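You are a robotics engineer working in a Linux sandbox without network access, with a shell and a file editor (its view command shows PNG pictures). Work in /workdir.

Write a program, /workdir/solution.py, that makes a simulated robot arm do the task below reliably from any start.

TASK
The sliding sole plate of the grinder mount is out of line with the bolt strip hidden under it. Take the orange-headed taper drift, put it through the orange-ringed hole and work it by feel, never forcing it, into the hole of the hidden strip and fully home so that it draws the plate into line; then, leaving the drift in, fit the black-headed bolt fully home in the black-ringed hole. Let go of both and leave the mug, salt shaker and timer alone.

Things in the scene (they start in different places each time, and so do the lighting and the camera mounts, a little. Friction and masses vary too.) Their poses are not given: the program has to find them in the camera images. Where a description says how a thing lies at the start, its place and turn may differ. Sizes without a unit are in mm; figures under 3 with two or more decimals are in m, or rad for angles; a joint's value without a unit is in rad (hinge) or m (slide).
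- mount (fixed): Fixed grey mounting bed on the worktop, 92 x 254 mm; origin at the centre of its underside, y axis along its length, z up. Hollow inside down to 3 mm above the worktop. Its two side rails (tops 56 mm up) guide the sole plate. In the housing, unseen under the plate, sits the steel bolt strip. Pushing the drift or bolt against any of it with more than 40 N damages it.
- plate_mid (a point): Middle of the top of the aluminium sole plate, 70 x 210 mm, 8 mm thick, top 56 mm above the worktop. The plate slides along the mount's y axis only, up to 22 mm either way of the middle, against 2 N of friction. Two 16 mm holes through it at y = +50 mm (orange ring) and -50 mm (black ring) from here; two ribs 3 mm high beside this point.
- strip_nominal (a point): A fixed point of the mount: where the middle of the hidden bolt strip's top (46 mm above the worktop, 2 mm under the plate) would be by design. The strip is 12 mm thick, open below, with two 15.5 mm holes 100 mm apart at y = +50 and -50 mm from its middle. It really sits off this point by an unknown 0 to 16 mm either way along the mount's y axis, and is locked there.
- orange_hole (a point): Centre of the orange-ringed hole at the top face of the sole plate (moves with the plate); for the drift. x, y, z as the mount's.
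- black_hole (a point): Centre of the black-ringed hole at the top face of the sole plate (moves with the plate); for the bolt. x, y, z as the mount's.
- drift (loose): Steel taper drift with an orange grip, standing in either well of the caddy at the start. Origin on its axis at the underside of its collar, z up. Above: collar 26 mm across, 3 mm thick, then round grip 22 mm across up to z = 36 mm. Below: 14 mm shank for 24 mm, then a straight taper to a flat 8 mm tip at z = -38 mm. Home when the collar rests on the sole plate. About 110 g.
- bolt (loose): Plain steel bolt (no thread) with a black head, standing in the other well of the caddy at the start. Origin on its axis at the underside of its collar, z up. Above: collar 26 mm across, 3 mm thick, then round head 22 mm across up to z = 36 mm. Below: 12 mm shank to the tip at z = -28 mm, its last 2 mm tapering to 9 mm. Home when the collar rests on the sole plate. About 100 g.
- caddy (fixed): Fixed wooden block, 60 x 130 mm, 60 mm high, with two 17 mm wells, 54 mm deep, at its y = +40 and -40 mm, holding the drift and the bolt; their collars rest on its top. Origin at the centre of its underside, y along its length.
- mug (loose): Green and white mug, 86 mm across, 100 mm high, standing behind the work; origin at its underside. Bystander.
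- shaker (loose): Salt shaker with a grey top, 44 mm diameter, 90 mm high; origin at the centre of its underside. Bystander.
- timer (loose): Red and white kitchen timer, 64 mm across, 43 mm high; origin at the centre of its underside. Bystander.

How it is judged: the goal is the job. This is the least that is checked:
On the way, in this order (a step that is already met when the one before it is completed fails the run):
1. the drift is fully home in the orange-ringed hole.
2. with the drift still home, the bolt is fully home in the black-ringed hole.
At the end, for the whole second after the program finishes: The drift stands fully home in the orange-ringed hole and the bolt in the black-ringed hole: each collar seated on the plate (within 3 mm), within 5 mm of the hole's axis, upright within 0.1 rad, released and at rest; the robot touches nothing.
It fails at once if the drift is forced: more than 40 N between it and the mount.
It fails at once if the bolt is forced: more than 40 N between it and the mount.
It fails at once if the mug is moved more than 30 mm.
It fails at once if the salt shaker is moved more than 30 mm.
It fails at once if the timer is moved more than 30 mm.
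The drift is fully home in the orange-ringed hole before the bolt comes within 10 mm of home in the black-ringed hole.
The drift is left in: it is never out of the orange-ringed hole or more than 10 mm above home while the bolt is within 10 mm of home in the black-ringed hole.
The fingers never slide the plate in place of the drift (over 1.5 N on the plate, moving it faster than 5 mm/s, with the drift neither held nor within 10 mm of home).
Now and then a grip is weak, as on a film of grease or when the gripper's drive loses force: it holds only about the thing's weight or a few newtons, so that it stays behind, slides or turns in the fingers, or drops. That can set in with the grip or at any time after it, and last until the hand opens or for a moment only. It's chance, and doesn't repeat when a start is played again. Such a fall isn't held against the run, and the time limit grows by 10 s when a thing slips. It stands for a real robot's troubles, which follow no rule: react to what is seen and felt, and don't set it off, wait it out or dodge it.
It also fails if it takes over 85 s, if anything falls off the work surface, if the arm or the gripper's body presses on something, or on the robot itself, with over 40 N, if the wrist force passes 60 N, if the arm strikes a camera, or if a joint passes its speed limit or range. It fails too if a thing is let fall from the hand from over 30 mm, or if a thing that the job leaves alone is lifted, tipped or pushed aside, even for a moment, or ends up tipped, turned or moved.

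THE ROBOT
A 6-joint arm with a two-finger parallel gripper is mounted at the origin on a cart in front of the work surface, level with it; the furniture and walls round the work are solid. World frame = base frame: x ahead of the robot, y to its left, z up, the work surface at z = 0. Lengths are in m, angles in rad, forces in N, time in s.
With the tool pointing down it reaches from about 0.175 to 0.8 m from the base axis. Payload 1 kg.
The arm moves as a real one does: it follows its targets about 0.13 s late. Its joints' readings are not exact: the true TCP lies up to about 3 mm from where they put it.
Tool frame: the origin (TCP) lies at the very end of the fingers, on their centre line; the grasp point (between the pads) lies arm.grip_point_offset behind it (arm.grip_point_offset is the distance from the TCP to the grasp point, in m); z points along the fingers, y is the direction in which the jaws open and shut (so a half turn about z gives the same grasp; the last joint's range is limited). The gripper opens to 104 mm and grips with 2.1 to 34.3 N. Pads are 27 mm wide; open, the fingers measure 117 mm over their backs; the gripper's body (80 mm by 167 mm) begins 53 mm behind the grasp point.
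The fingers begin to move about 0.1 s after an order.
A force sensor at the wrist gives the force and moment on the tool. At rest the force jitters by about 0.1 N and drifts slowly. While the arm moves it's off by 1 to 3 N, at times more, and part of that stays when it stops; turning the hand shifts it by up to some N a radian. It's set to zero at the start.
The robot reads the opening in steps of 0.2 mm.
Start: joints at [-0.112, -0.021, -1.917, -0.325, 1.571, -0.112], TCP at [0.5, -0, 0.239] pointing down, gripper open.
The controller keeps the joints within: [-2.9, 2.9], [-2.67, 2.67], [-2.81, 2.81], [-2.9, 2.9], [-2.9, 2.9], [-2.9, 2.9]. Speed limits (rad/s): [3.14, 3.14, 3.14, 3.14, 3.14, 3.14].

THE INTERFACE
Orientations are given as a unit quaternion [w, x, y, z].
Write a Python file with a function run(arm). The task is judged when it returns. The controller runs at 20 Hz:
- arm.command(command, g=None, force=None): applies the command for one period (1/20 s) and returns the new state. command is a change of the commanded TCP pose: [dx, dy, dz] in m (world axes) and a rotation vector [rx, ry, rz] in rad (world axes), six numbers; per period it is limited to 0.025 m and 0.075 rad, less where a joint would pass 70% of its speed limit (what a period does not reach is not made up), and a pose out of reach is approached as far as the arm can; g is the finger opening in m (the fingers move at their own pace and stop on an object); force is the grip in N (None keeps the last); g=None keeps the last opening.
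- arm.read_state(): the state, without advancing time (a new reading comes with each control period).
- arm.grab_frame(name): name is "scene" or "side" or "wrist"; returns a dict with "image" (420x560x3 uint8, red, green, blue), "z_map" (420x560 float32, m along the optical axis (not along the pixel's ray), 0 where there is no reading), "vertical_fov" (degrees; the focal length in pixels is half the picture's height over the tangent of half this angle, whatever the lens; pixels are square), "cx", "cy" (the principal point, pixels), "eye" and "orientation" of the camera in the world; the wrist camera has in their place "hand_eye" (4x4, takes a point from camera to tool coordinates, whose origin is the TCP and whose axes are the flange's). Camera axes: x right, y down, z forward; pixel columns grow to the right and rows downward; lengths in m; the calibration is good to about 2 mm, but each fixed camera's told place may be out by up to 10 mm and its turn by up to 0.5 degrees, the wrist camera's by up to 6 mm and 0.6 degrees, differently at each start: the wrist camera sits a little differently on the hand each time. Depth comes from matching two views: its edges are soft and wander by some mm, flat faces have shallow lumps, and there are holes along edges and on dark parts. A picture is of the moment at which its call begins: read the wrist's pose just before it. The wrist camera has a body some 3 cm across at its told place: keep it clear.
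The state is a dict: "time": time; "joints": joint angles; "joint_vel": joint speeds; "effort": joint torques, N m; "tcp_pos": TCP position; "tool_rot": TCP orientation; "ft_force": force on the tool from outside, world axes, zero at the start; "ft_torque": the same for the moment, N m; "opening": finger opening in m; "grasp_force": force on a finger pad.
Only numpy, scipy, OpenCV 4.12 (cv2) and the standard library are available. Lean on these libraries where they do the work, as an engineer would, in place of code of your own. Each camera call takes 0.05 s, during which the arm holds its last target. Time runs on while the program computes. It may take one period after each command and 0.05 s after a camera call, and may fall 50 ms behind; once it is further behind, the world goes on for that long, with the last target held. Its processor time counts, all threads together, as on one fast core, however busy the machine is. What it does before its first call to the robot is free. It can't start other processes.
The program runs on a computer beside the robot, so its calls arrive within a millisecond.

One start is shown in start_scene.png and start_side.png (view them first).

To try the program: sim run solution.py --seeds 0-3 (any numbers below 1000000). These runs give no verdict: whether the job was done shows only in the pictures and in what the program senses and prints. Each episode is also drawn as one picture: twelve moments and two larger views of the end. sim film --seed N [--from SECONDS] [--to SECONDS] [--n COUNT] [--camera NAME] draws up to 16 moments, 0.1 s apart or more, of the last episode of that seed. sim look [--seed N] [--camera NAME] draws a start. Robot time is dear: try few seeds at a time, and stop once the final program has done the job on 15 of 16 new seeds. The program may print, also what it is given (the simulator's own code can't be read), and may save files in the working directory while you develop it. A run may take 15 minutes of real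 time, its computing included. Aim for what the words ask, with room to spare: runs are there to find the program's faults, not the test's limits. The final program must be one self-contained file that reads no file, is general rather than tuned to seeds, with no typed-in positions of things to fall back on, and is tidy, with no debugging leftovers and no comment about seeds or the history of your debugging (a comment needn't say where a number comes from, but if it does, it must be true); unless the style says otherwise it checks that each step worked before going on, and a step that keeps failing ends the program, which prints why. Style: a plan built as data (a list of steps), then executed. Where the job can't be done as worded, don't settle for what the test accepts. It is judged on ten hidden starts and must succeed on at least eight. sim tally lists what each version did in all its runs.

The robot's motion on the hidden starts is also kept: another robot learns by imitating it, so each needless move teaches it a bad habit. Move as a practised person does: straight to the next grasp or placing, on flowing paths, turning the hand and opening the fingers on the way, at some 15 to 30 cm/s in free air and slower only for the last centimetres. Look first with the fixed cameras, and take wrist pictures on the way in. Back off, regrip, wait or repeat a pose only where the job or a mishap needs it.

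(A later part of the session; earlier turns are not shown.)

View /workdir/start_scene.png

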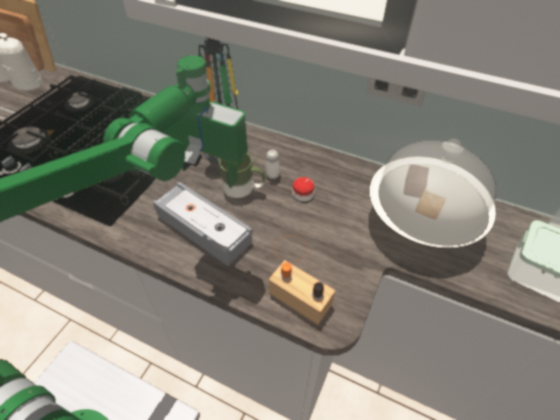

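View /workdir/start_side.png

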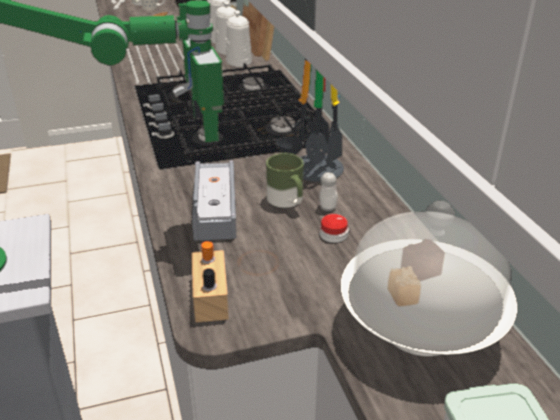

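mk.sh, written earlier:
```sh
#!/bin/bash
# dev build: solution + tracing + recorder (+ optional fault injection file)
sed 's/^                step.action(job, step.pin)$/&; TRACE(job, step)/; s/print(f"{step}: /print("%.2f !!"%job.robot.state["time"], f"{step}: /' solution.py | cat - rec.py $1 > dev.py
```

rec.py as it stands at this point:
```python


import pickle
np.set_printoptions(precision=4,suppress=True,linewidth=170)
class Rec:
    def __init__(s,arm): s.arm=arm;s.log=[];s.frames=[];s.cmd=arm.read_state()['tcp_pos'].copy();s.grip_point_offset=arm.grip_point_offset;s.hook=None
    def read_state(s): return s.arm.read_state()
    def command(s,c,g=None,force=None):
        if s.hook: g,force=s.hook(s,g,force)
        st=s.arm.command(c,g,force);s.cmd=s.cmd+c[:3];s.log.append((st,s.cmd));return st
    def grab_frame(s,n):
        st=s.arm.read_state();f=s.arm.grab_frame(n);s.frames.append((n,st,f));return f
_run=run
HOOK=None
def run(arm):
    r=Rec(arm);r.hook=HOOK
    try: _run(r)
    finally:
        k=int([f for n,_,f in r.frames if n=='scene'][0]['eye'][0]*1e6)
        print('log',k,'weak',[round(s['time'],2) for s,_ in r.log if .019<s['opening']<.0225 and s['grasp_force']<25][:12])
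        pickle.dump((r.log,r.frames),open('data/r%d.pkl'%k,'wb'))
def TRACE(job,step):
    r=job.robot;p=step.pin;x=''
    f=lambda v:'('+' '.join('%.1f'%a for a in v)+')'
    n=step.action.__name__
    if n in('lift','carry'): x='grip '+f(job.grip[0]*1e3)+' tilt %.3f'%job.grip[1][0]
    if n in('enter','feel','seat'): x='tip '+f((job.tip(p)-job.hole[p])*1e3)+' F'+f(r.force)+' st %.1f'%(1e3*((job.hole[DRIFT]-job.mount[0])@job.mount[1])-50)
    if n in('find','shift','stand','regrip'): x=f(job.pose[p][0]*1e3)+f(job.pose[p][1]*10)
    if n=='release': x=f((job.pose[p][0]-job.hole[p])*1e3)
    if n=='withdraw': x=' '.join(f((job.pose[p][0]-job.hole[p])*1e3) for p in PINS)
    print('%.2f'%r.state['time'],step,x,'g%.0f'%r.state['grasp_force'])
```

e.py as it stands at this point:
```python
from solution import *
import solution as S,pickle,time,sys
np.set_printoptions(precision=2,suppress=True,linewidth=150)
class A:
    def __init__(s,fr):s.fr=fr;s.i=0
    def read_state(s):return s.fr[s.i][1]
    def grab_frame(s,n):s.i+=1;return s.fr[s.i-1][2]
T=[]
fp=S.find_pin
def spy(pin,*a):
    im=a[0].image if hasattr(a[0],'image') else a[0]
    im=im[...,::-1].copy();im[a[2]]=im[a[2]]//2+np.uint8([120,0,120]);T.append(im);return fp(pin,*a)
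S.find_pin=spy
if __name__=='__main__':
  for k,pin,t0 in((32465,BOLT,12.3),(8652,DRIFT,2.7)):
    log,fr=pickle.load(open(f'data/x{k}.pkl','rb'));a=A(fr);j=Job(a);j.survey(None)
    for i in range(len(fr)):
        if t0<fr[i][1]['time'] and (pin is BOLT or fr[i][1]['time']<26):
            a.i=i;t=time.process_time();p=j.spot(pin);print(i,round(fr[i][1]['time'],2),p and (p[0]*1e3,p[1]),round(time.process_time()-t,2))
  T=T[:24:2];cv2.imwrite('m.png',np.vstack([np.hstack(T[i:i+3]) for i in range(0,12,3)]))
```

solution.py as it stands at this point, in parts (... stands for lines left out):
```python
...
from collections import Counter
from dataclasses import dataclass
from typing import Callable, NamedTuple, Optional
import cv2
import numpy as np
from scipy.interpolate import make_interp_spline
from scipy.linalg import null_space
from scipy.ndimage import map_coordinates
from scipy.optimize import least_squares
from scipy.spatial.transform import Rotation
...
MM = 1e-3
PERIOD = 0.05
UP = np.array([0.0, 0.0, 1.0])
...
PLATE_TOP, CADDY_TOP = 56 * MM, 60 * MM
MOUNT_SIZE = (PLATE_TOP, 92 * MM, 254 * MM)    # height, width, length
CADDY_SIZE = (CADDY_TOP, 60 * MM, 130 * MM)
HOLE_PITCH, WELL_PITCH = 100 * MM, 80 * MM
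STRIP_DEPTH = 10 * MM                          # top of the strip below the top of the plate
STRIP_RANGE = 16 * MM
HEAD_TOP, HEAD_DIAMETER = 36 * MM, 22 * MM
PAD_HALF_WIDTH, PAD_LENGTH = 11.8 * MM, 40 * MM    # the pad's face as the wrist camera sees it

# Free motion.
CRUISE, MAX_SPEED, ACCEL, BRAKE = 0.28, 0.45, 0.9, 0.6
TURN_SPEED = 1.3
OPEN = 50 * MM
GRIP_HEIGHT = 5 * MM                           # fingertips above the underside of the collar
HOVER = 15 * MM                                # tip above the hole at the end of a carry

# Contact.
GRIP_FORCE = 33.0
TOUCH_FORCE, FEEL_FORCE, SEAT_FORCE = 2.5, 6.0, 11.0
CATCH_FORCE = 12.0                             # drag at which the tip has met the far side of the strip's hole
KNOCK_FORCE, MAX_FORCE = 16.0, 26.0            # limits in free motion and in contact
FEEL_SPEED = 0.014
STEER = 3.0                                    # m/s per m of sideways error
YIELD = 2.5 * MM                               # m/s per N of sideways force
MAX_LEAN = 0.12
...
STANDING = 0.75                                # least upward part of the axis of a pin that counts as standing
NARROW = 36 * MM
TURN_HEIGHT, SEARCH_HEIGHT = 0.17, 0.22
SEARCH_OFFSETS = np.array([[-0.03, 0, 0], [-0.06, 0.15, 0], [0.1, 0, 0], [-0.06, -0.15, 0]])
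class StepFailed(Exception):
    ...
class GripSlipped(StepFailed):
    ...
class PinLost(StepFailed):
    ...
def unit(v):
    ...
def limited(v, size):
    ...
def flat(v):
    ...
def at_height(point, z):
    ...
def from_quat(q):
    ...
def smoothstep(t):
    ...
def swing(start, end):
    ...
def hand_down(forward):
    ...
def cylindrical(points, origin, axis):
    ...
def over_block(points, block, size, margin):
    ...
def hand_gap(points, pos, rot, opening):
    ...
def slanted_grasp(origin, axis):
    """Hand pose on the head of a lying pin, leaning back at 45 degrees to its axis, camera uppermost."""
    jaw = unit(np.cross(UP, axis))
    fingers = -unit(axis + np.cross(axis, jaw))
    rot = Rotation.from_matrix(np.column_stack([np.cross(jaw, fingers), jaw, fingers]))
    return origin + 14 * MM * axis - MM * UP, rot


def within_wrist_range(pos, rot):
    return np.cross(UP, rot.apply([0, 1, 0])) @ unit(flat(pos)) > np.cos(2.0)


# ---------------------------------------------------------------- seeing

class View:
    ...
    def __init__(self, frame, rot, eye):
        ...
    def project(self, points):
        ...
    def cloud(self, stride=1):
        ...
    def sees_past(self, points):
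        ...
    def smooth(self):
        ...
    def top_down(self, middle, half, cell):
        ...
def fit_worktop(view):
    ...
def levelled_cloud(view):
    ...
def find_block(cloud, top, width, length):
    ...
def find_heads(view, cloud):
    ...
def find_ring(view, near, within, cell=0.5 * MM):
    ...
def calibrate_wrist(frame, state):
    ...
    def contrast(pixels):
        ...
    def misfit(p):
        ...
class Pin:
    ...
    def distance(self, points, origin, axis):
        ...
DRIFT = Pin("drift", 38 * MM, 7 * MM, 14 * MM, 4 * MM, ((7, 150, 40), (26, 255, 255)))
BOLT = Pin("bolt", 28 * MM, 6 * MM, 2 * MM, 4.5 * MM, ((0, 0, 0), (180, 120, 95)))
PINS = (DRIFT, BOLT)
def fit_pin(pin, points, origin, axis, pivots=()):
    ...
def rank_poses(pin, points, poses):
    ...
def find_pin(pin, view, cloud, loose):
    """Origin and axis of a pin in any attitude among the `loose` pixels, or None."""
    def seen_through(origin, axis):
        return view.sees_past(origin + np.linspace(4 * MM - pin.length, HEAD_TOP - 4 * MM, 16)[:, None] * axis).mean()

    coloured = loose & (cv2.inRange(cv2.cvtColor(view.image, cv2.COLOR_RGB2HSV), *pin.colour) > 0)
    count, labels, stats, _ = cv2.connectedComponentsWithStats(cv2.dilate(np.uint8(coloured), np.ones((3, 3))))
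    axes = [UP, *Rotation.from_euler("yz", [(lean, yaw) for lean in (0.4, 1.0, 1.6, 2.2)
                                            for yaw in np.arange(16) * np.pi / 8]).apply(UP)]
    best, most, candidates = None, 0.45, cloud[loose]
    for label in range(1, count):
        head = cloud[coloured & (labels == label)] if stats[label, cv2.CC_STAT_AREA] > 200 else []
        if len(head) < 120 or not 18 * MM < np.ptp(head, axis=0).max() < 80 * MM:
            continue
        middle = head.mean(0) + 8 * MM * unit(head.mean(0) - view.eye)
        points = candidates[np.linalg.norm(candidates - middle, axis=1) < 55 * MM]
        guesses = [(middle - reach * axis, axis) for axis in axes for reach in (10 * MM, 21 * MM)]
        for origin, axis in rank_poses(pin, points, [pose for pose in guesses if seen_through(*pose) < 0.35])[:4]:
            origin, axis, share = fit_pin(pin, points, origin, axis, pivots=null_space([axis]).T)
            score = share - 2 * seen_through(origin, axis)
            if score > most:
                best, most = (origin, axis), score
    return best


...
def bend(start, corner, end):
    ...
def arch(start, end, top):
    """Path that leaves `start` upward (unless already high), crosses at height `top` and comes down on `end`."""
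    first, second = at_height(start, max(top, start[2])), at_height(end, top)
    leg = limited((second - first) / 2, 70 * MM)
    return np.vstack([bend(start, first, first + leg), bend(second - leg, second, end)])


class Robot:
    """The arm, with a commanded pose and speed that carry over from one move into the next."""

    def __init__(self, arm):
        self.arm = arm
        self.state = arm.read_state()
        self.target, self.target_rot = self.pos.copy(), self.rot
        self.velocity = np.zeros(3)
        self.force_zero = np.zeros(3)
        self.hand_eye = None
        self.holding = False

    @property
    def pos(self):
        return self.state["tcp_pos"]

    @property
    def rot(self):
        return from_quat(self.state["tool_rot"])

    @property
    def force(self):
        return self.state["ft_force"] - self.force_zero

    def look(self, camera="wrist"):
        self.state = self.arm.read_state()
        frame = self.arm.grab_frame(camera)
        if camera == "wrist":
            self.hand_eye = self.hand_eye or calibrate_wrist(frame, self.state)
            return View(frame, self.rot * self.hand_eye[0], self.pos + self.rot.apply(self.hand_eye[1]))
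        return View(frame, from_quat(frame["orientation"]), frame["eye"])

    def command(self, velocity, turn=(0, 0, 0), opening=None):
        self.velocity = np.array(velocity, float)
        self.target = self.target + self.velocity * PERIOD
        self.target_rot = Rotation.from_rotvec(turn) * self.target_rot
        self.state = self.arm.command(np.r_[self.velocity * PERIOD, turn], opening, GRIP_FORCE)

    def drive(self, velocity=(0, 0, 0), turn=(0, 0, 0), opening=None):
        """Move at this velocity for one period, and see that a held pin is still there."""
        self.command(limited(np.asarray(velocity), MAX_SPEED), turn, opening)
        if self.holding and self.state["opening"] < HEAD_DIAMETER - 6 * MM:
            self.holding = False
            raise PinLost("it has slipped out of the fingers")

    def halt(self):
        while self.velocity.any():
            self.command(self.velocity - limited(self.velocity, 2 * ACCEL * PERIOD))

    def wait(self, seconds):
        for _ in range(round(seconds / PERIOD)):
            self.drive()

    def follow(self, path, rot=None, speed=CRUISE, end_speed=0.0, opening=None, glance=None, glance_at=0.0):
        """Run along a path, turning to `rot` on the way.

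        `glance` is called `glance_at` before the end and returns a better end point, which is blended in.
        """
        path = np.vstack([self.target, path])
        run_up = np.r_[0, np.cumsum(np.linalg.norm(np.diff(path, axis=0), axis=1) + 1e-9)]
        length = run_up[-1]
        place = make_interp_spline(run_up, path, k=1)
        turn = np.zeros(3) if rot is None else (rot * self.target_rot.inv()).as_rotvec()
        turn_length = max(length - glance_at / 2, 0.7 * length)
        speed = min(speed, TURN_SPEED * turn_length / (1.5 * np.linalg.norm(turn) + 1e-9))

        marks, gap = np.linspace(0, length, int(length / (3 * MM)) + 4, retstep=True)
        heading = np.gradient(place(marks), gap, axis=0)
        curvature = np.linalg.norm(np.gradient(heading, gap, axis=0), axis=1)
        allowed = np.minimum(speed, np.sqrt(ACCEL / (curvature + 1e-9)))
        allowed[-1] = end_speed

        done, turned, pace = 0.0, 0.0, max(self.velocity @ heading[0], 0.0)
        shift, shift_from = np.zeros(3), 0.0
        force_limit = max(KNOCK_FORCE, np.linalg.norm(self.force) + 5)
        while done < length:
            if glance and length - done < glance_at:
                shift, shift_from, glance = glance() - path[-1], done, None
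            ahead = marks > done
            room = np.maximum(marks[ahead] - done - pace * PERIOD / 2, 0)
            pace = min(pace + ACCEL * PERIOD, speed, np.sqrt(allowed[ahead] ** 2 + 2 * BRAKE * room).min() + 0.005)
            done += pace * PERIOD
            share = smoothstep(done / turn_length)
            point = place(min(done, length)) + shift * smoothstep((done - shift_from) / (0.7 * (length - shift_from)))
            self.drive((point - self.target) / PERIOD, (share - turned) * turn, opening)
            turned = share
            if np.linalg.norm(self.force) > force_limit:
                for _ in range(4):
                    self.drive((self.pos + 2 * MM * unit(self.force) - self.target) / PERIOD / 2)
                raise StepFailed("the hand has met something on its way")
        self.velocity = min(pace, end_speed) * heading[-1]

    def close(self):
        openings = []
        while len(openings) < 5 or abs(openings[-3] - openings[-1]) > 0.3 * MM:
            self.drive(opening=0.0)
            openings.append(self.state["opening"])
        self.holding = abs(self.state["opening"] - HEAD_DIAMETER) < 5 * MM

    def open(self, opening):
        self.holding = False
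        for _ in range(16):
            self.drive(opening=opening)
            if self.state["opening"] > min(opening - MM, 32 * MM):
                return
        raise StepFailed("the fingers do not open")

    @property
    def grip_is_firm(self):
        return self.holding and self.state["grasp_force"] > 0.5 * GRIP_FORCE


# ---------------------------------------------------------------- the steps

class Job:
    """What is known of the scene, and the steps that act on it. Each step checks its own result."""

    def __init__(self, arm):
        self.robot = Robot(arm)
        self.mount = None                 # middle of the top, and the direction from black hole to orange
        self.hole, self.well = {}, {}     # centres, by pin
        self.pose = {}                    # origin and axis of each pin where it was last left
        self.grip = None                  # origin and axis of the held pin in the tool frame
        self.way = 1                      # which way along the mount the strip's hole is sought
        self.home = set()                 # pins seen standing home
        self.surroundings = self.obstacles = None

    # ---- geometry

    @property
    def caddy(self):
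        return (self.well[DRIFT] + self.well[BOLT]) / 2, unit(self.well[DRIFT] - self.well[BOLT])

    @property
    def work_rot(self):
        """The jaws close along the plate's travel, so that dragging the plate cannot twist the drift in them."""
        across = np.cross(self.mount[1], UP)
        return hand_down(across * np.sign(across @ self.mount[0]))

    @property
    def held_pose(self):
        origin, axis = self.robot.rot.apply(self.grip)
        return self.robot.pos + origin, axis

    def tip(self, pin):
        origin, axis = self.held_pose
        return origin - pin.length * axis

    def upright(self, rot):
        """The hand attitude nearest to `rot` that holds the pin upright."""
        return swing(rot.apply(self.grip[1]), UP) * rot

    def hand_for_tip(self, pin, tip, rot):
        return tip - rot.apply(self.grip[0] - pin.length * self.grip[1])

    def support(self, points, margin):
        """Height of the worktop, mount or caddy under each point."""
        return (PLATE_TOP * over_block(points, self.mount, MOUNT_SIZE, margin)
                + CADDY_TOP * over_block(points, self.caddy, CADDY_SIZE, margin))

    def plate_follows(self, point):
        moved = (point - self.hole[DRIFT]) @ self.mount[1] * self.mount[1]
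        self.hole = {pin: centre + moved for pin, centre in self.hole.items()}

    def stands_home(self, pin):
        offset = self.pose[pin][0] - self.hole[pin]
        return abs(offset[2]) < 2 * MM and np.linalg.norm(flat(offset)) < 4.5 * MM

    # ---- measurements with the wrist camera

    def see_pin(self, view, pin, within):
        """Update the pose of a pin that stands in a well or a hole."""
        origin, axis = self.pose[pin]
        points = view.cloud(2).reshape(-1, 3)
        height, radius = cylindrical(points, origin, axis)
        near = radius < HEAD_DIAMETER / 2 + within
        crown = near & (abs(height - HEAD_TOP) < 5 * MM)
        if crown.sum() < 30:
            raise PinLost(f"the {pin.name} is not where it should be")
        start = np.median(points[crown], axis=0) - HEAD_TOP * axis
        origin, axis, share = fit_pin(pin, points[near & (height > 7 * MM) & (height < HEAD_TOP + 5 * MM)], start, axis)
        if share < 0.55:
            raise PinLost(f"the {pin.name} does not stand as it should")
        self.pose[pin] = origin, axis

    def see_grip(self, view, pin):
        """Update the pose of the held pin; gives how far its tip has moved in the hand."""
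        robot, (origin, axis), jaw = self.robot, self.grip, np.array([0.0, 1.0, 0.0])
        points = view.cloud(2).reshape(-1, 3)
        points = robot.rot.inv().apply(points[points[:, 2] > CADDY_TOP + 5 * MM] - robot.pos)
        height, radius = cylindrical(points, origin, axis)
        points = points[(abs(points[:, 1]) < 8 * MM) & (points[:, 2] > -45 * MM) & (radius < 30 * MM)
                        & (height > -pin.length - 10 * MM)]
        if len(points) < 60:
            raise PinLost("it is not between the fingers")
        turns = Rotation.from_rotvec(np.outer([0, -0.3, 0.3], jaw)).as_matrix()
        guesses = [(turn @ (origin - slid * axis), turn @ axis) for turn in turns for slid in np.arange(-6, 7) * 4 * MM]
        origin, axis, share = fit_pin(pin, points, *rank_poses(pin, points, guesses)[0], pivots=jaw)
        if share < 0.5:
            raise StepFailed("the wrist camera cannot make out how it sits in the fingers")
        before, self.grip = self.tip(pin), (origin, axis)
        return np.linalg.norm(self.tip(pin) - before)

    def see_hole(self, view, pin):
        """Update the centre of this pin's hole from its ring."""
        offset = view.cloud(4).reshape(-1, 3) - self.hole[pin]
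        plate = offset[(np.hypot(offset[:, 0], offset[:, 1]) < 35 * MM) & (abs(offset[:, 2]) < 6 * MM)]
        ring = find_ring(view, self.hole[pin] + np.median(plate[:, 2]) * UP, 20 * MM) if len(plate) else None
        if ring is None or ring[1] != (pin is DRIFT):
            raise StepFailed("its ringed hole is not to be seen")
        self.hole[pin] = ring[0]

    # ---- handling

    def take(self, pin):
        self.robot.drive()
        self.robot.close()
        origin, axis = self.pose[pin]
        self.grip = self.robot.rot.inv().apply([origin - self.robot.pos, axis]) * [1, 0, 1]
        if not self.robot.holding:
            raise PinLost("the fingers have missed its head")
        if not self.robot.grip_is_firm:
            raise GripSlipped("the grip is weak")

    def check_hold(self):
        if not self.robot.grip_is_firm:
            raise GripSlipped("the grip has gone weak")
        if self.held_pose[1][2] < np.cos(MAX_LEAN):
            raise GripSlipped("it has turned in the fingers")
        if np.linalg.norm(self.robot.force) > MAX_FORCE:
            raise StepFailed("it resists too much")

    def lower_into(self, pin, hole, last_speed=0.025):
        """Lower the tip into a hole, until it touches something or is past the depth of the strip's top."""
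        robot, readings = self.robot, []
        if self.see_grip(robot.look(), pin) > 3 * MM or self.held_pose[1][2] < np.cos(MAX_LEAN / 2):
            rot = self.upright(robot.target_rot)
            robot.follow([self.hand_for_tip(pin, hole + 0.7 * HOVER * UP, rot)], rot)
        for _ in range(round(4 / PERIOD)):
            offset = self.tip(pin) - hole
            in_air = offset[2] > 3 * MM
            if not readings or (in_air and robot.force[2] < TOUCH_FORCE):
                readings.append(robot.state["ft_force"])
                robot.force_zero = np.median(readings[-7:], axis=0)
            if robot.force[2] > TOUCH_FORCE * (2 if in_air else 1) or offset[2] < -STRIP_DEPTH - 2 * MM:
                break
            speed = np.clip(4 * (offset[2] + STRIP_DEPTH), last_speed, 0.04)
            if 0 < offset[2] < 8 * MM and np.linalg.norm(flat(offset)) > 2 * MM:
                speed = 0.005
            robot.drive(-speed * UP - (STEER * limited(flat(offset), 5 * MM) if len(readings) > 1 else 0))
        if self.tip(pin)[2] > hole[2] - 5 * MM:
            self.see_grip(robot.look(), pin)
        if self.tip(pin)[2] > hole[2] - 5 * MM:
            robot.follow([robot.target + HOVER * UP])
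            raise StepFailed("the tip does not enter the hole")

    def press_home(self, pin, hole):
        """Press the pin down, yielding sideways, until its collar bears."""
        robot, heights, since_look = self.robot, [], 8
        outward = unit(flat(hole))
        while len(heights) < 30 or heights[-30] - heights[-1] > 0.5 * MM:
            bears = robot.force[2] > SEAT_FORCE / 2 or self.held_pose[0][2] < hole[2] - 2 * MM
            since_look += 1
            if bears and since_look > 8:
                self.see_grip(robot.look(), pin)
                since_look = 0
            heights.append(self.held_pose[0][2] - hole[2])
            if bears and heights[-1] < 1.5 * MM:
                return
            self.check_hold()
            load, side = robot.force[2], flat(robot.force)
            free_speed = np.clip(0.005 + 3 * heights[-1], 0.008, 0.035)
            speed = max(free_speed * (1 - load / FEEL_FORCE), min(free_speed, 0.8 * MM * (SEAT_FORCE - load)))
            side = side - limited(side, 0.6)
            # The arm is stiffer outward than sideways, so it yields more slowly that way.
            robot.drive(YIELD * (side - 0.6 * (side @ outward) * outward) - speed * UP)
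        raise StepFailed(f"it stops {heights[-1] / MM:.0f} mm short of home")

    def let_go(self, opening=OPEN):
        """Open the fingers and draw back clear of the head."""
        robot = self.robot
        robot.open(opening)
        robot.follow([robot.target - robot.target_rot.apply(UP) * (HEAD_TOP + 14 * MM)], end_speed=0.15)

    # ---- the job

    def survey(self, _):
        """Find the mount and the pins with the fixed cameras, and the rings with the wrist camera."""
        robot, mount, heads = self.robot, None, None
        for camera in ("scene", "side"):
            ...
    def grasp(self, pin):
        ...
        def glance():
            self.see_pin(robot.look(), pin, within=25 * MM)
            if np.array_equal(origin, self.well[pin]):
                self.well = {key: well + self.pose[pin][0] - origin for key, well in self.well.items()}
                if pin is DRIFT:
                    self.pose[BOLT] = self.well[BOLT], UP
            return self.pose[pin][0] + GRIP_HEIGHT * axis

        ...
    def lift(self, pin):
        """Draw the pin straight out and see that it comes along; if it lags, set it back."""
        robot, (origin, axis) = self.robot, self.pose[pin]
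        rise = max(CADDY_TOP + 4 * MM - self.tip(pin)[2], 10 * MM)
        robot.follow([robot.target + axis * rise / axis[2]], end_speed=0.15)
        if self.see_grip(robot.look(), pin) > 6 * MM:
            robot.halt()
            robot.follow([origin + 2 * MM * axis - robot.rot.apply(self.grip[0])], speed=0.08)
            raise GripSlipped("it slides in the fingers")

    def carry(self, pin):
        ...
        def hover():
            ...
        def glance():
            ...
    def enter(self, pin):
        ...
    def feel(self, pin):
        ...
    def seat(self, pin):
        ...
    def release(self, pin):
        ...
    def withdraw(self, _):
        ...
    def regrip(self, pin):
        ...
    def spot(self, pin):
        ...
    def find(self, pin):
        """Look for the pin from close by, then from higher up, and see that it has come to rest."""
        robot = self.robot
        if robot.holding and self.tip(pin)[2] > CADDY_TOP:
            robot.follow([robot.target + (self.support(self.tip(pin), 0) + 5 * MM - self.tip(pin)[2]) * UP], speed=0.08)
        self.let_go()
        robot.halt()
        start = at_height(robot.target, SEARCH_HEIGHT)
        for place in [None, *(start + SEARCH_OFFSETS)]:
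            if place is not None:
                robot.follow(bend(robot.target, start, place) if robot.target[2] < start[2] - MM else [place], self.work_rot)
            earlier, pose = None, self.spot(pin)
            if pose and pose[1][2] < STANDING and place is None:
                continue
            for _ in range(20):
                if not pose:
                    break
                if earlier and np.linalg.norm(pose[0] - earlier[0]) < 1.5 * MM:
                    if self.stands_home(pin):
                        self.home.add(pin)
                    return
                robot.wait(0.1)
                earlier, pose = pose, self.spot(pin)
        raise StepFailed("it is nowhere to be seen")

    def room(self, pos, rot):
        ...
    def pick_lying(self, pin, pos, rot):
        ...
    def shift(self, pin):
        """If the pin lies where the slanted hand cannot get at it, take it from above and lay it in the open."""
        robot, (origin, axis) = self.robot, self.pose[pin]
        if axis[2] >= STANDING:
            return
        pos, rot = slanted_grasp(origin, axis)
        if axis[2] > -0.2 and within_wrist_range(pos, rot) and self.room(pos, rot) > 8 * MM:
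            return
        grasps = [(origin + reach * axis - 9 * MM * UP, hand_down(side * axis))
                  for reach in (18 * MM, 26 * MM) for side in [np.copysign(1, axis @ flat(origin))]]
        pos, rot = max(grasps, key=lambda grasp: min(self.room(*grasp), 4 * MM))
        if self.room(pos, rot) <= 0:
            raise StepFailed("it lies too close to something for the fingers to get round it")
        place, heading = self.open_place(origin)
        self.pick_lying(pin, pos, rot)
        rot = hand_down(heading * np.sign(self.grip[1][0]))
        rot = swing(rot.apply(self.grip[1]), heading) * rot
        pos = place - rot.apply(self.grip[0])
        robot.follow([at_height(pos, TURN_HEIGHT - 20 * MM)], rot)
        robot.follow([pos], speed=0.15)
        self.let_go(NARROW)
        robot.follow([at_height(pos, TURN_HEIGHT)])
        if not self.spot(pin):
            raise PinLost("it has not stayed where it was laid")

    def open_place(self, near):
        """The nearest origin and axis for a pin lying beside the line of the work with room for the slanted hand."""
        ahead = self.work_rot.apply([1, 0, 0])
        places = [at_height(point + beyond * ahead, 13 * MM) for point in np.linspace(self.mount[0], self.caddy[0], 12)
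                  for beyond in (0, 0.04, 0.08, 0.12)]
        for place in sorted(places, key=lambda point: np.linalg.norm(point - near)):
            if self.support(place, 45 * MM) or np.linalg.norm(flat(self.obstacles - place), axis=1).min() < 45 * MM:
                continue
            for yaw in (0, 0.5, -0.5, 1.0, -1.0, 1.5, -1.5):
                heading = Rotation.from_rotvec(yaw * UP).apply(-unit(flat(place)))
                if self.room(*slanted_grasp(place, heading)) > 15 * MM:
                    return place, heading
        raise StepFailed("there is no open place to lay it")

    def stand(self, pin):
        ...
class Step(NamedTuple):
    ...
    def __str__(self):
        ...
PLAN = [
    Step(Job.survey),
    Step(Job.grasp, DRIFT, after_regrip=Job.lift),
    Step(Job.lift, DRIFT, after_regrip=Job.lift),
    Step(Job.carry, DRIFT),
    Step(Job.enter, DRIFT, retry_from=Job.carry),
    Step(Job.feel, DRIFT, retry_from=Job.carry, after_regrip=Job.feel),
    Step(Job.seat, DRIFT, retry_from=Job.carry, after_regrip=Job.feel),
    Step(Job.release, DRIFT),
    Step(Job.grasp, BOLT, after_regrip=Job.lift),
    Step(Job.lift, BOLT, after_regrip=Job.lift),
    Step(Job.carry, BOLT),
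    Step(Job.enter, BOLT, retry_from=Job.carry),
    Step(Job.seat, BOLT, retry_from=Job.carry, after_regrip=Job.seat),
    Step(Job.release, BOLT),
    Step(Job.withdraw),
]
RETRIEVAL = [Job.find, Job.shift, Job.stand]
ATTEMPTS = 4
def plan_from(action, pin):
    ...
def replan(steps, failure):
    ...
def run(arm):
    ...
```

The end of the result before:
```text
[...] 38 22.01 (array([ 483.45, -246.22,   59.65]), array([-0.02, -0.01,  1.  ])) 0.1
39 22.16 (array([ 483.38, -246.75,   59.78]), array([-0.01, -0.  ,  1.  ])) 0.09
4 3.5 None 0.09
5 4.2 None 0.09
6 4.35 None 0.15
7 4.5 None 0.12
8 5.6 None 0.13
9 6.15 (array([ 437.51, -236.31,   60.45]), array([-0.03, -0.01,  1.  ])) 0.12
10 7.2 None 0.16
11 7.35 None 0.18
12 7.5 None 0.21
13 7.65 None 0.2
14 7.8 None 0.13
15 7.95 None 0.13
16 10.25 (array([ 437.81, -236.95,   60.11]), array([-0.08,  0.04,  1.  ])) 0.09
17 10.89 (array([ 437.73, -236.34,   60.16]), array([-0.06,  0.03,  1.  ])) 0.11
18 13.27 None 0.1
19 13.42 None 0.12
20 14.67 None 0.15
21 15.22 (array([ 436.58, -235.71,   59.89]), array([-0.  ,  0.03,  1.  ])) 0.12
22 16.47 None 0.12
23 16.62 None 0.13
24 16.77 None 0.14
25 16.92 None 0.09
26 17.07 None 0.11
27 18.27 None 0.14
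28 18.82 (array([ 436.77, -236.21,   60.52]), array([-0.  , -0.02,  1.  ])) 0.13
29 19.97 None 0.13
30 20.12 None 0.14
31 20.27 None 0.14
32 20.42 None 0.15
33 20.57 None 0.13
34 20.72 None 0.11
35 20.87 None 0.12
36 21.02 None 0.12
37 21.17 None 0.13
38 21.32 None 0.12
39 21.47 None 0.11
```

```bash
cd /workdir; cat > ed.py <<'E'
s=open('solution.py').read()
def rep(a,b):
    global s
    assert s.count(a)==1,(s.count(a),a)
    s=s.replace(a,b)
def between(a,b,new):
    global s
    i=s.index(a);j=s.index(b,i);s=s[:i]+new+s[j:]
def save(): open('solution.py','w').write(s)
E
python3 - <<'E'
from ed import *
rep("    best, most, candidates = None, 0.45, cloud[loose]\n","    _, things = cv2.connectedComponents(cv2.dilate(np.uint8(loose), np.ones((5, 5))))\n    best, most = None, 0.45\n")
rep("        points = candidates[np.linalg.norm(candidates - middle, axis=1) < 55 * MM]\n","        points = cloud[loose & (things == things[labels == label].max())]\n        points = points[np.linalg.norm(points - middle, axis=1) < 55 * MM]\n")
rep("TURN_SPEED = 1.3\n","TURN_SPEED = np.array([0.95, 0.95, 1.35])      # about the world's axes\n")
rep("TURN_SPEED * turn_length / (1.5 * np.linalg.norm(turn) + 1e-9)","turn_length / (1.5 * np.linalg.norm(turn / TURN_SPEED) + 1e-9)")
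between("def within_wrist_range","# -----",'''def reachable(pos, rot):
    """Whether the last joint stays in range and the elbow need not fold too far."""
    heading = np.cross(UP, rot.apply([0, 1, 0])) @ unit(flat(pos))
    return heading > np.cos(2.0) and np.linalg.norm(flat(pos - 0.25 * rot.apply(UP))) > 0.34


''')
rep("within_wrist_range(pos, rot) and","reachable(pos, rot) and")
rep("                if self.room(*slanted_grasp(place, heading)) > 15 * MM:\n","                grasp = slanted_grasp(place, heading)\n                if reachable(*grasp) and self.room(*grasp) > 15 * MM:\n")
rep('''    first, second = at_height(start, max''','''    top = min(top, max(start[2], end[2]) + np.linalg.norm(flat(end - start)) / 2)
    first, second = at_height(start, max''')
rep("opening=None, glance=None, glance_at=0.0):","opening=None, glance=None, glance_at=0.0, proceed=None):")
rep('''which is blended in.
''','''which is blended in.
        The move is broken off as soon as `proceed` returns false.
''')
rep('''            turned = share
''','''            turned = share
            if proceed and not proceed():
                return
''')
between("        robot.follow([robot.target + axis * rise","    def carry",'''        robot.follow([robot.target + axis * rise / axis[2]], end_speed=0.15, proceed=lambda: robot.grip_is_firm)
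        if not robot.grip_is_firm or self.see_grip(robot.look(), pin) > 6 * MM:
            robot.halt()
            self.see_grip(robot.look(), pin)
            robot.follow([origin - robot.rot.apply(self.grip[0])], speed=0.08, proceed=lambda: robot.force[2] < FEEL_FORCE)
            raise GripSlipped("the grip does not hold")

''')
rep("free_speed * (1 - load / FEEL_FORCE)","free_speed * (1 - (max(load, 0) / 7.5) ** 2)")
rep("np.clip(0.005 + 3 * heights[-1], 0.008, 0.035)","np.clip(0.004 + 3 * heights[-1], 0.008, 0.035)")
between("        robot.follow([robot.target - robot.target_rot.apply(UP) * (HEAD","    # ---- the job",'''        back = -robot.target_rot.apply(UP)
        if robot.target[2] < CLEAR_HEIGHT:
            robot.follow([robot.target + back * min((CLEAR_HEIGHT - robot.target[2]) / back[2], 60 * MM)], end_speed=0.15)

''')
rep("\n# Contact.","CLEAR_HEIGHT = CADDY_TOP + HEAD_TOP + 14 * MM   # fingertips clear of a standing head\n\n# Contact.")
rep('''                self.well = {key: well + self.pose[pin][0] - origin for key, well in self.well.items()}
                if pin is DRIFT:
                    self.pose[BOLT] = self.well[BOLT], UP
''','''                self.well[pin] = self.pose[pin][0]
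                if pin is DRIFT:    # the fixed camera's error is the same for both
                    self.well[BOLT] = self.well[BOLT] + self.well[DRIFT] - origin
                    self.pose[BOLT] = self.well[BOLT], UP
''')
between("            earlier, pose = None, self.spot(pin)","        raise StepFailed(\"it is nowhere",'''            pose = self.spot(pin)
            if pose and pose[1] is UP:
                if self.stands_home(pin):
                    self.home.add(pin)
                return
            for _ in range(15 if place is not None else 0):
                if not pose:
                    break
                robot.wait(0.1)
                earlier, pose = pose, self.spot(pin)
                if pose and np.linalg.norm(pose[0] - earlier[0]) < 2 * MM:
                    return
''')
save()
s=open('rec.py').read()
s=s.replace("        pickle.dump((r.log,r.frames),open('data/r%d.pkl'%k,'wb'))","        pickle.dump((r.log,r.frames[:36]),open('data/r%d.pkl'%k,'wb'))")
open('rec.py','w').write(s)
s=open('e.py').read()
s=s.replace("j.survey(None)\n","j.survey(None)\n    o=j.well[DRIFT];j.see_pin(j.robot.look(),DRIFT,.025);j.well={p:w+j.pose[DRIFT][0]-o for p,w in j.well.items()}\n")
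open('e.py','w').write(s)
E
OMP_NUM_THREADS=1 OPENBLAS_NUM_THREADS=1 python3 e.py | awk '/None/||NR%5==0'
```

```text
17 14.25 (array([ 483.69, -245.25,   59.67]), array([-0.04, -0.02,  1.  ])) 0.07
20 15.6 None 0.23
22 16.39 (array([ 484.52, -246.93,   59.97]), array([0.01, 0.06, 1.  ])) 0.19
27 17.54 (array([ 484.14, -246.88,   59.99]), array([0.04, 0.04, 1.  ])) 0.19
32 18.88 (array([ 484.32, -246.29,   59.98]), array([0.02, 0.03, 1.  ])) 0.26
37 21.86 (array([ 484.17, -246.3 ,   59.78]), array([-0.05,  0.  ,  1.  ])) 0.08
6 4.35 (array([ 436.16, -235.88,   60.01]), array([-0.03,  0.  ,  1.  ])) 0.09
8 5.6 None 0.09
11 7.35 None 0.15
12 7.5 None 0.12
13 7.65 None 0.1
14 7.8 None 0.09
16 10.25 (array([ 435.65, -236.18,   59.96]), array([0.01, 0.01, 1.  ])) 0.07
20 14.67 None 0.1
21 15.22 (array([ 435.93, -235.4 ,   59.78]), array([0.02, 0.02, 1.  ])) 0.1
26 17.07 (array([ 435.35, -235.67,   59.73]), array([-0.01,  0.04,  1.  ])) 0.08
27 18.27 None 0.09
31 20.27 (array([ 436.55, -234.8 ,   59.86]), array([ 0.01, -0.04,  1.  ])) 0.09
36 21.02 (array([ 436.85, -235.86,   59.83]), array([0.03, 0.  , 1.  ])) 0.11
```

```bash
cd /workdir; cat > f.py <<'E'
from e import *
ff=S.fit_pin
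def f2(*a,**k):
    r=ff(*a,**k);print('   fit',len(a[1]),r[0]*1e3,r[1],round(r[2],2));return r
for k,pin,I in((32465,BOLT,[20]),(8652,DRIFT,[8,11,13,20,6])):
    log,fr=pickle.load(open(f'data/x{k}.pkl','rb'));a=A(fr);j=Job(a);S.fit_pin=ff;j.survey(None)
    o=j.well[DRIFT];j.see_pin(j.robot.look(),DRIFT,.025);j.well={p:w+j.pose[DRIFT][0]-o for p,w in j.well.items()};S.fit_pin=f2
    for i in I: a.i=i;print(i,j.spot(pin))
cv2.imwrite('m.png',np.vstack([np.hstack(T[i:i+3]) for i in (0,3)]))
E
python3 f.py
```

View /workdir/m.png

```text
   fit 1848 [693.03  28.45  29.29] [ 0.77 -0.02  0.63] 0.19
   fit 1848 [692.93  28.46  29.29] [ 0.77 -0.02  0.63] 0.18
   fit 1848 [693.47  28.29  29.48] [ 0.79 -0.03  0.62] 0.17
   fit 1848 [694.98  27.36  29.57] [0.45 0.05 0.89] 0.2
   fit 2517 [687.52 -65.89  52.24] [0.23 0.08 0.97] 0.34
   fit 2517 [687.51 -65.9   52.19] [0.23 0.08 0.97] 0.34
   fit 2517 [687.51 -65.88  52.19] [0.23 0.07 0.97] 0.34
   fit 2517 [687.52 -65.9   52.23] [0.23 0.08 0.97] 0.34
   fit 845 [ 482.7  -237.86   85.48] [ 0.16 -0.99  0.03] 0.57
   fit 845 [ 484.94 -240.5    89.23] [-0.11 -0.92 -0.37] 0.52
   fit 845 [ 482.7  -237.86   85.48] [ 0.16 -0.99  0.03] 0.57
   fit 845 [ 482.18 -237.92   85.27] [ 0.21 -0.97  0.06] 0.57
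20 None
   fit 826 [ 433.51 -262.5    85.98] [0.1  0.99 0.01] 0.59
   fit 826 [ 450.51 -212.62   84.94] [-0.53 -0.85  0.05] 0.58
   fit 826 [ 435.87 -227.83   85.61] [ 0.05 -1.    0.05] 0.59
   fit 826 [ 436.35 -230.57   88.75] [-0.05 -0.96 -0.28] 0.56
8 None
   fit 751 [ 457.34 -218.02   84.02] [-0.78 -0.63  0.06] 0.66
   fit 751 [ 444.65 -233.5    86.31] [-0.98 -0.2  -0.06] 0.63
   fit 751 [ 462.26 -227.42   84.4 ] [-0.96 -0.27  0.05] 0.64
   fit 751 [ 463.02 -232.5    84.4 ] [-0.99 -0.09  0.05] 0.64
11 None
   fit 745 [ 462.8  -237.78   85.04] [-0.99  0.11  0.02] 0.63
   fit 745 [ 445.01 -235.23   85.71] [-1.    0.05 -0.02] 0.64
   fit 745 [ 462.49 -239.32   85.18] [-0.99  0.17  0.01] 0.64
   fit 745 [ 462.62 -236.01   85.31] [-1.    0.05  0.01] 0.64
13 None
   fit 759 [ 422.28 -212.03   85.32] [ 0.52 -0.85  0.01] 0.57
   fit 759 [ 430.75 -232.31   88.04] [ 0.84 -0.48 -0.24] 0.53
   fit 759 [ 415.75 -223.8    73.08] [ 0.76 -0.42  0.5 ] 0.44
   fit 759 [ 416.76 -215.16   84.15] [ 0.7  -0.71  0.06] 0.55
20 None
   fit 651 [ 431.23 -262.71   84.  ] [0.2  0.98 0.07] 0.62
   fit 651 [ 436.16 -235.88   60.01] [-0.03  0.    1.  ] 0.85
   fit 651 [ 436.16 -235.86   60.01] [-0.03  0.    1.  ] 0.85
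   fit 651 [ 436.17 -235.88   60.01] [-0.03  0.    1.  ] 0.85
6 (array([ 0.44, -0.24,  0.06]), array([-0.03,  0.  ,  1.  ]))
```

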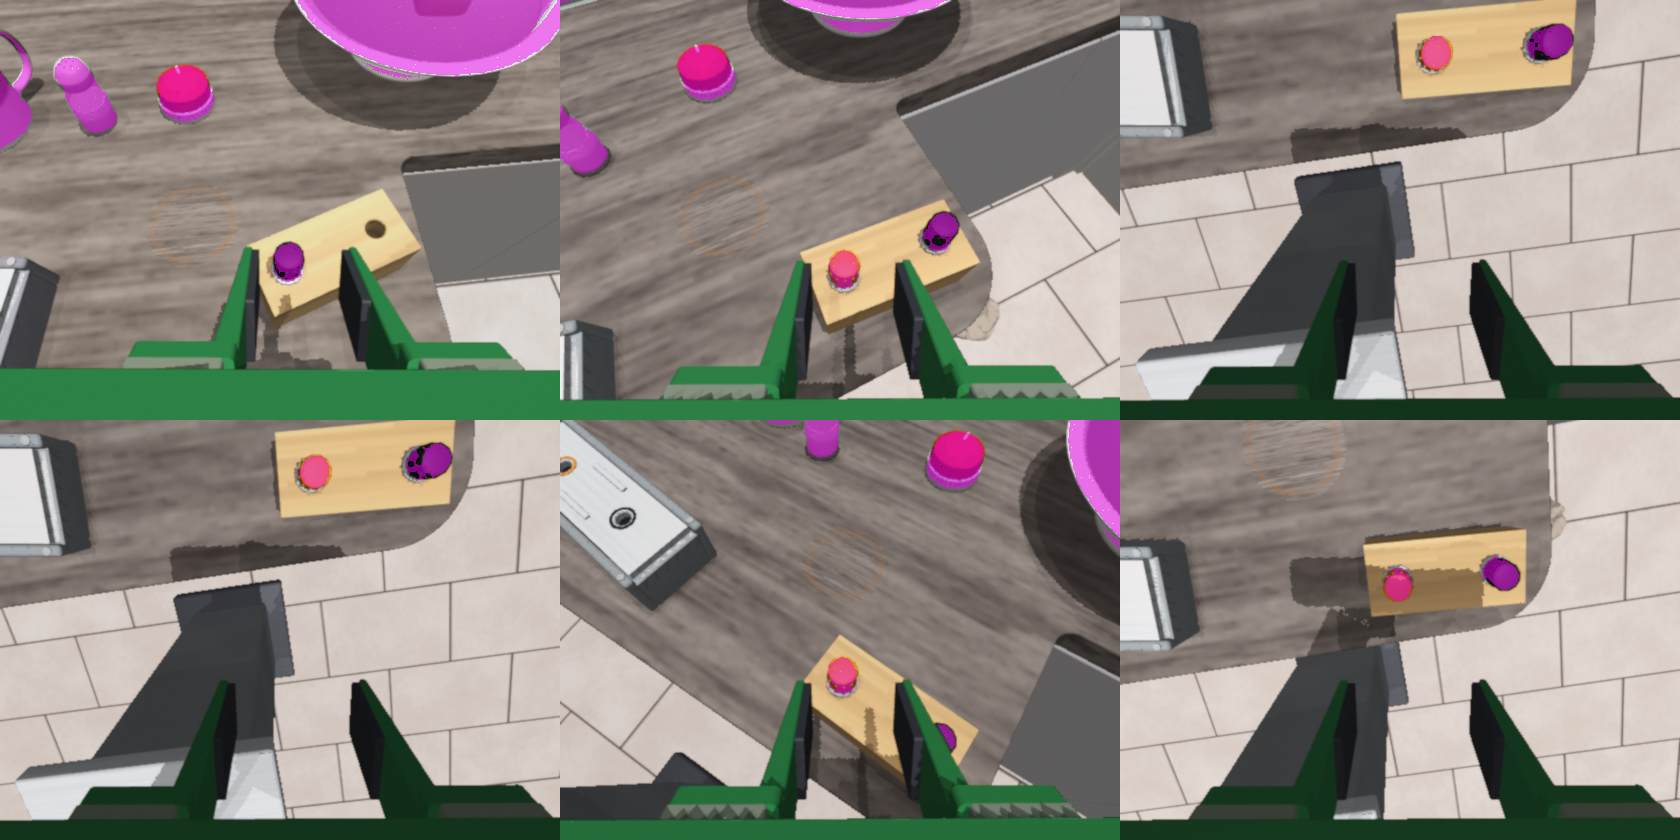

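```bash
cd /workdir; python3 - <<'E'
from ed import *
between("        for origin, axis in rank_poses(pin, points, [pose","            origin, axis, share = fit_pin(pin, points, origin, axis, pivots=null",'''        guesses = rank_poses(pin, points, [pose for pose in guesses if seen_through(*pose) < 0.35])[:4]
        crown = head[head[:, 2] > np.percentile(head[:, 2], 90) - 3 * MM].mean(0)
        for origin, axis in [(crown - HEAD_TOP * UP, UP), *guesses]:
''')
rep("None, 0.45","None, 0.5")
save()
E
OMP_NUM_THREADS=1 python3 e.py | awk '/None/||NR%12==0'
cat > inj.py <<'E'
import sys
kind,cond=sys.argv[1:3]
open('hook.py','w').write('''
_S={'n':0,'held':False,'on':0,'done':False}
def HOOK(r,g,force):
    s=r.read_state();x,y,z=s['tcp_pos'];held=s['grasp_force']>20
    if held and not _S['held']: _S['n']+=1
    _S['held']=held;n=_S['n']
    if not _S['done'] and (_S['on'] or (held and %s)):
        if not _S['on']: print('INJECT',round(s['time'],2))
        _S['on']+=1
        if %r=='drop':
            if _S['on']>6: _S['done']=True;return 0.,force
            return .024,force
        if g and g>.025: _S['done']=True;return g,force
        return g,2.1
    return g,force
'''%(cond,kind))
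E
t(){ python3 inj.py "$2" "$3"; ./mk.sh hook.py; sim run dev.py --seeds $1; }
t 9 weak "n==1 and y>0"; t 10 drop "n==1 and y>-.13"; t 11 weak "n==2 and z>.069"
```

```text
24 16.92 (array([ 484.47, -246.82,   60.07]), array([0.02, 0.02, 1.  ])) 0.25
36 21.71 (array([ 483.59, -244.69,   59.78]), array([-0.02, -0.01,  1.  ])) 0.09
12 7.5 (array([ 437.31, -234.8 ,   59.79]), array([0.02, 0.01, 1.  ])) 0.13
24 16.77 (array([ 435.28, -235.16,   59.93]), array([0.02, 0.02, 1.  ])) 0.16
36 21.02 (array([ 436.85, -235.86,   59.83]), array([0.03, 0.  , 1.  ])) 0.18
seed 9: ran (19.92 s, 0.07 s of it while the program computed)
  peaks (forces smoothed over 0.04 s; joint_speed as a share of its limit): {'wrist_N': 9.7, 'joint_speed': 0.25}
  printed:
    0.05 survey  g0
    1.82 grasp (drift)  g33
    2.17 lift (drift) grip (-0.7 -0.1 6.9) tilt -0.001 g33
    INJECT 2.92
    3.57 carry (drift) grip (-0.8 -0.1 7.2) tilt 0.007 g2
    4.52 enter (drift) tip (0.4 -0.2 -10.2) F(-0.6 0.2 2.9) st -15.2 g2
    4.62 !! feel (drift): the grip has gone weak; trying again.
    5.52 regrip (drift) (529.8 126.7 83.9)(-0.1 -0.0 10.0) g33
    7.87 feel (drift) tip (-0.9 0.8 -11.7) F(2.0 -1.9 2.7) st 6.1 g33
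    9.52 seat (drift) tip (0.2 0.0 -37.9) F(-1.2 -0.1 6.8) st 4.9 g33
    10.12 release (drift) (-1.0 -0.1 -0.1) g0
    12.57 grasp (bolt)  g33
    13.07 !! lift (bolt): the grip does not hold; trying again.
    14.17 regrip (bolt) (454.5 -192.9 59.8)(-0.1 -0.0 10.0) g33
    14.52 lift (bolt) grip (-0.7 -0.1 6.5) tilt 0.014 g33
    15.92 carry (bolt) grip (-0.7 -0.1 6.6) tilt 0.014 g33
    16.92 enter (bolt) tip (0.5 -0.5 -12.6) F(-1.2 -0.3 2.4) st 4.9 g33
    17.57 seat (bolt) tip (0.8 -0.7 -28.1) F(-3.9 -2.0 6.3) st 4.9 g33
    18.17 release (bolt) (0.1 -0.9 -0.1) g0
    18.57 withdraw (-1.4 0.2 -0.1) (0.1 -1.2 -0.1) g0
    Done: the drift and the bolt stand home.
    log 17743 weak [2.97, 3.02, 3.07, 3.12, 3.17, 3.27, 3.32, 3.37, 3.42, 3.47, 3.52, 3.57]
seed 9 drawn, picture: /workdir/pics/film_14_9.png
1 run
seed 10: stopped at 13.62 s: the force at the wrist passed 60 N (13.62 s, 0.14 s of it while the program computed)
  peaks (forces smoothed over 0.04 s; joint_speed as a share of its limit): {'wrist_N': 62.54, 'joint_speed': 0.46}
  printed:
    0.05 survey  g0
    2.05 grasp (drift)  g33
    2.40 lift (drift) grip (-1.1 -0.1 6.7) tilt 0.001 g33
    INJECT 3.0
    3.70 !! carry (drift): it has slipped out of the fingers; trying again.
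    4.95 find (drift) (547.2 -61.5 12.1)(2.9 9.5 -0.6) g0
    log 10435 weak []
seed 10 drawn, picture: /workdir/pics/film_15_10.png
1 run
seed 11: ran (17.8 s)
  peaks (forces smoothed over 0.04 s; joint_speed as a share of its limit): {'wrist_N': 12.03, 'joint_speed': 0.19}
  printed:
    0.05 survey  g0
    2.45 grasp (drift)  g33
    2.80 lift (drift) grip (-1.1 0.0 7.0) tilt 0.002 g33
    4.95 carry (drift) grip (-1.1 -0.1 7.1) tilt 0.013 g33
    6.05 enter (drift) tip (0.2 -0.6 -12.6) F(-0.0 -0.2 -0.1) st -11.8 g33
    6.05 feel (drift) tip (0.4 -1.0 -12.7) F(-0.0 -0.2 -0.1) st -11.8 g33
    7.10 seat (drift) tip (0.5 -0.1 -38.3) F(-3.8 -1.3 6.4) st -12.2 g33
    7.70 release (drift) (0.1 1.0 -0.2) g0
    10.15 grasp (bolt)  g33
    INJECT 10.35
    11.10 !! lift (bolt): the grip does not hold; trying again.
    12.10 regrip (bolt) (431.5 -236.4 59.8)(-0.0 0.0 10.0) g33
    12.45 lift (bolt) grip (-1.3 0.4 6.5) tilt 0.010 g33
    13.85 carry (bolt) grip (-1.3 0.3 6.5) tilt 0.005 g33
    14.80 enter (bolt) tip (-0.1 -1.0 -12.2) F(0.2 0.0 0.2) st -12.2 g33
    15.45 seat (bolt) tip (0.8 -0.4 -28.2) F(-3.6 -1.8 6.2) st -12.2 g33
    16.05 release (bolt) (-0.1 0.1 -0.1) g0
    16.45 withdraw (-0.2 1.6 -0.2) (-0.4 -0.1 -0.1) g0
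    Done: the drift and the bolt stand home.
    log 10227 weak [10.4, 10.45, 10.5, 10.6, 10.65, 10.7, 10.75, 10.8, 10.85, 10.9, 10.95, 11.0]
seed 11 drawn, picture: /workdir/pics/film_16_11.png
1 run
```

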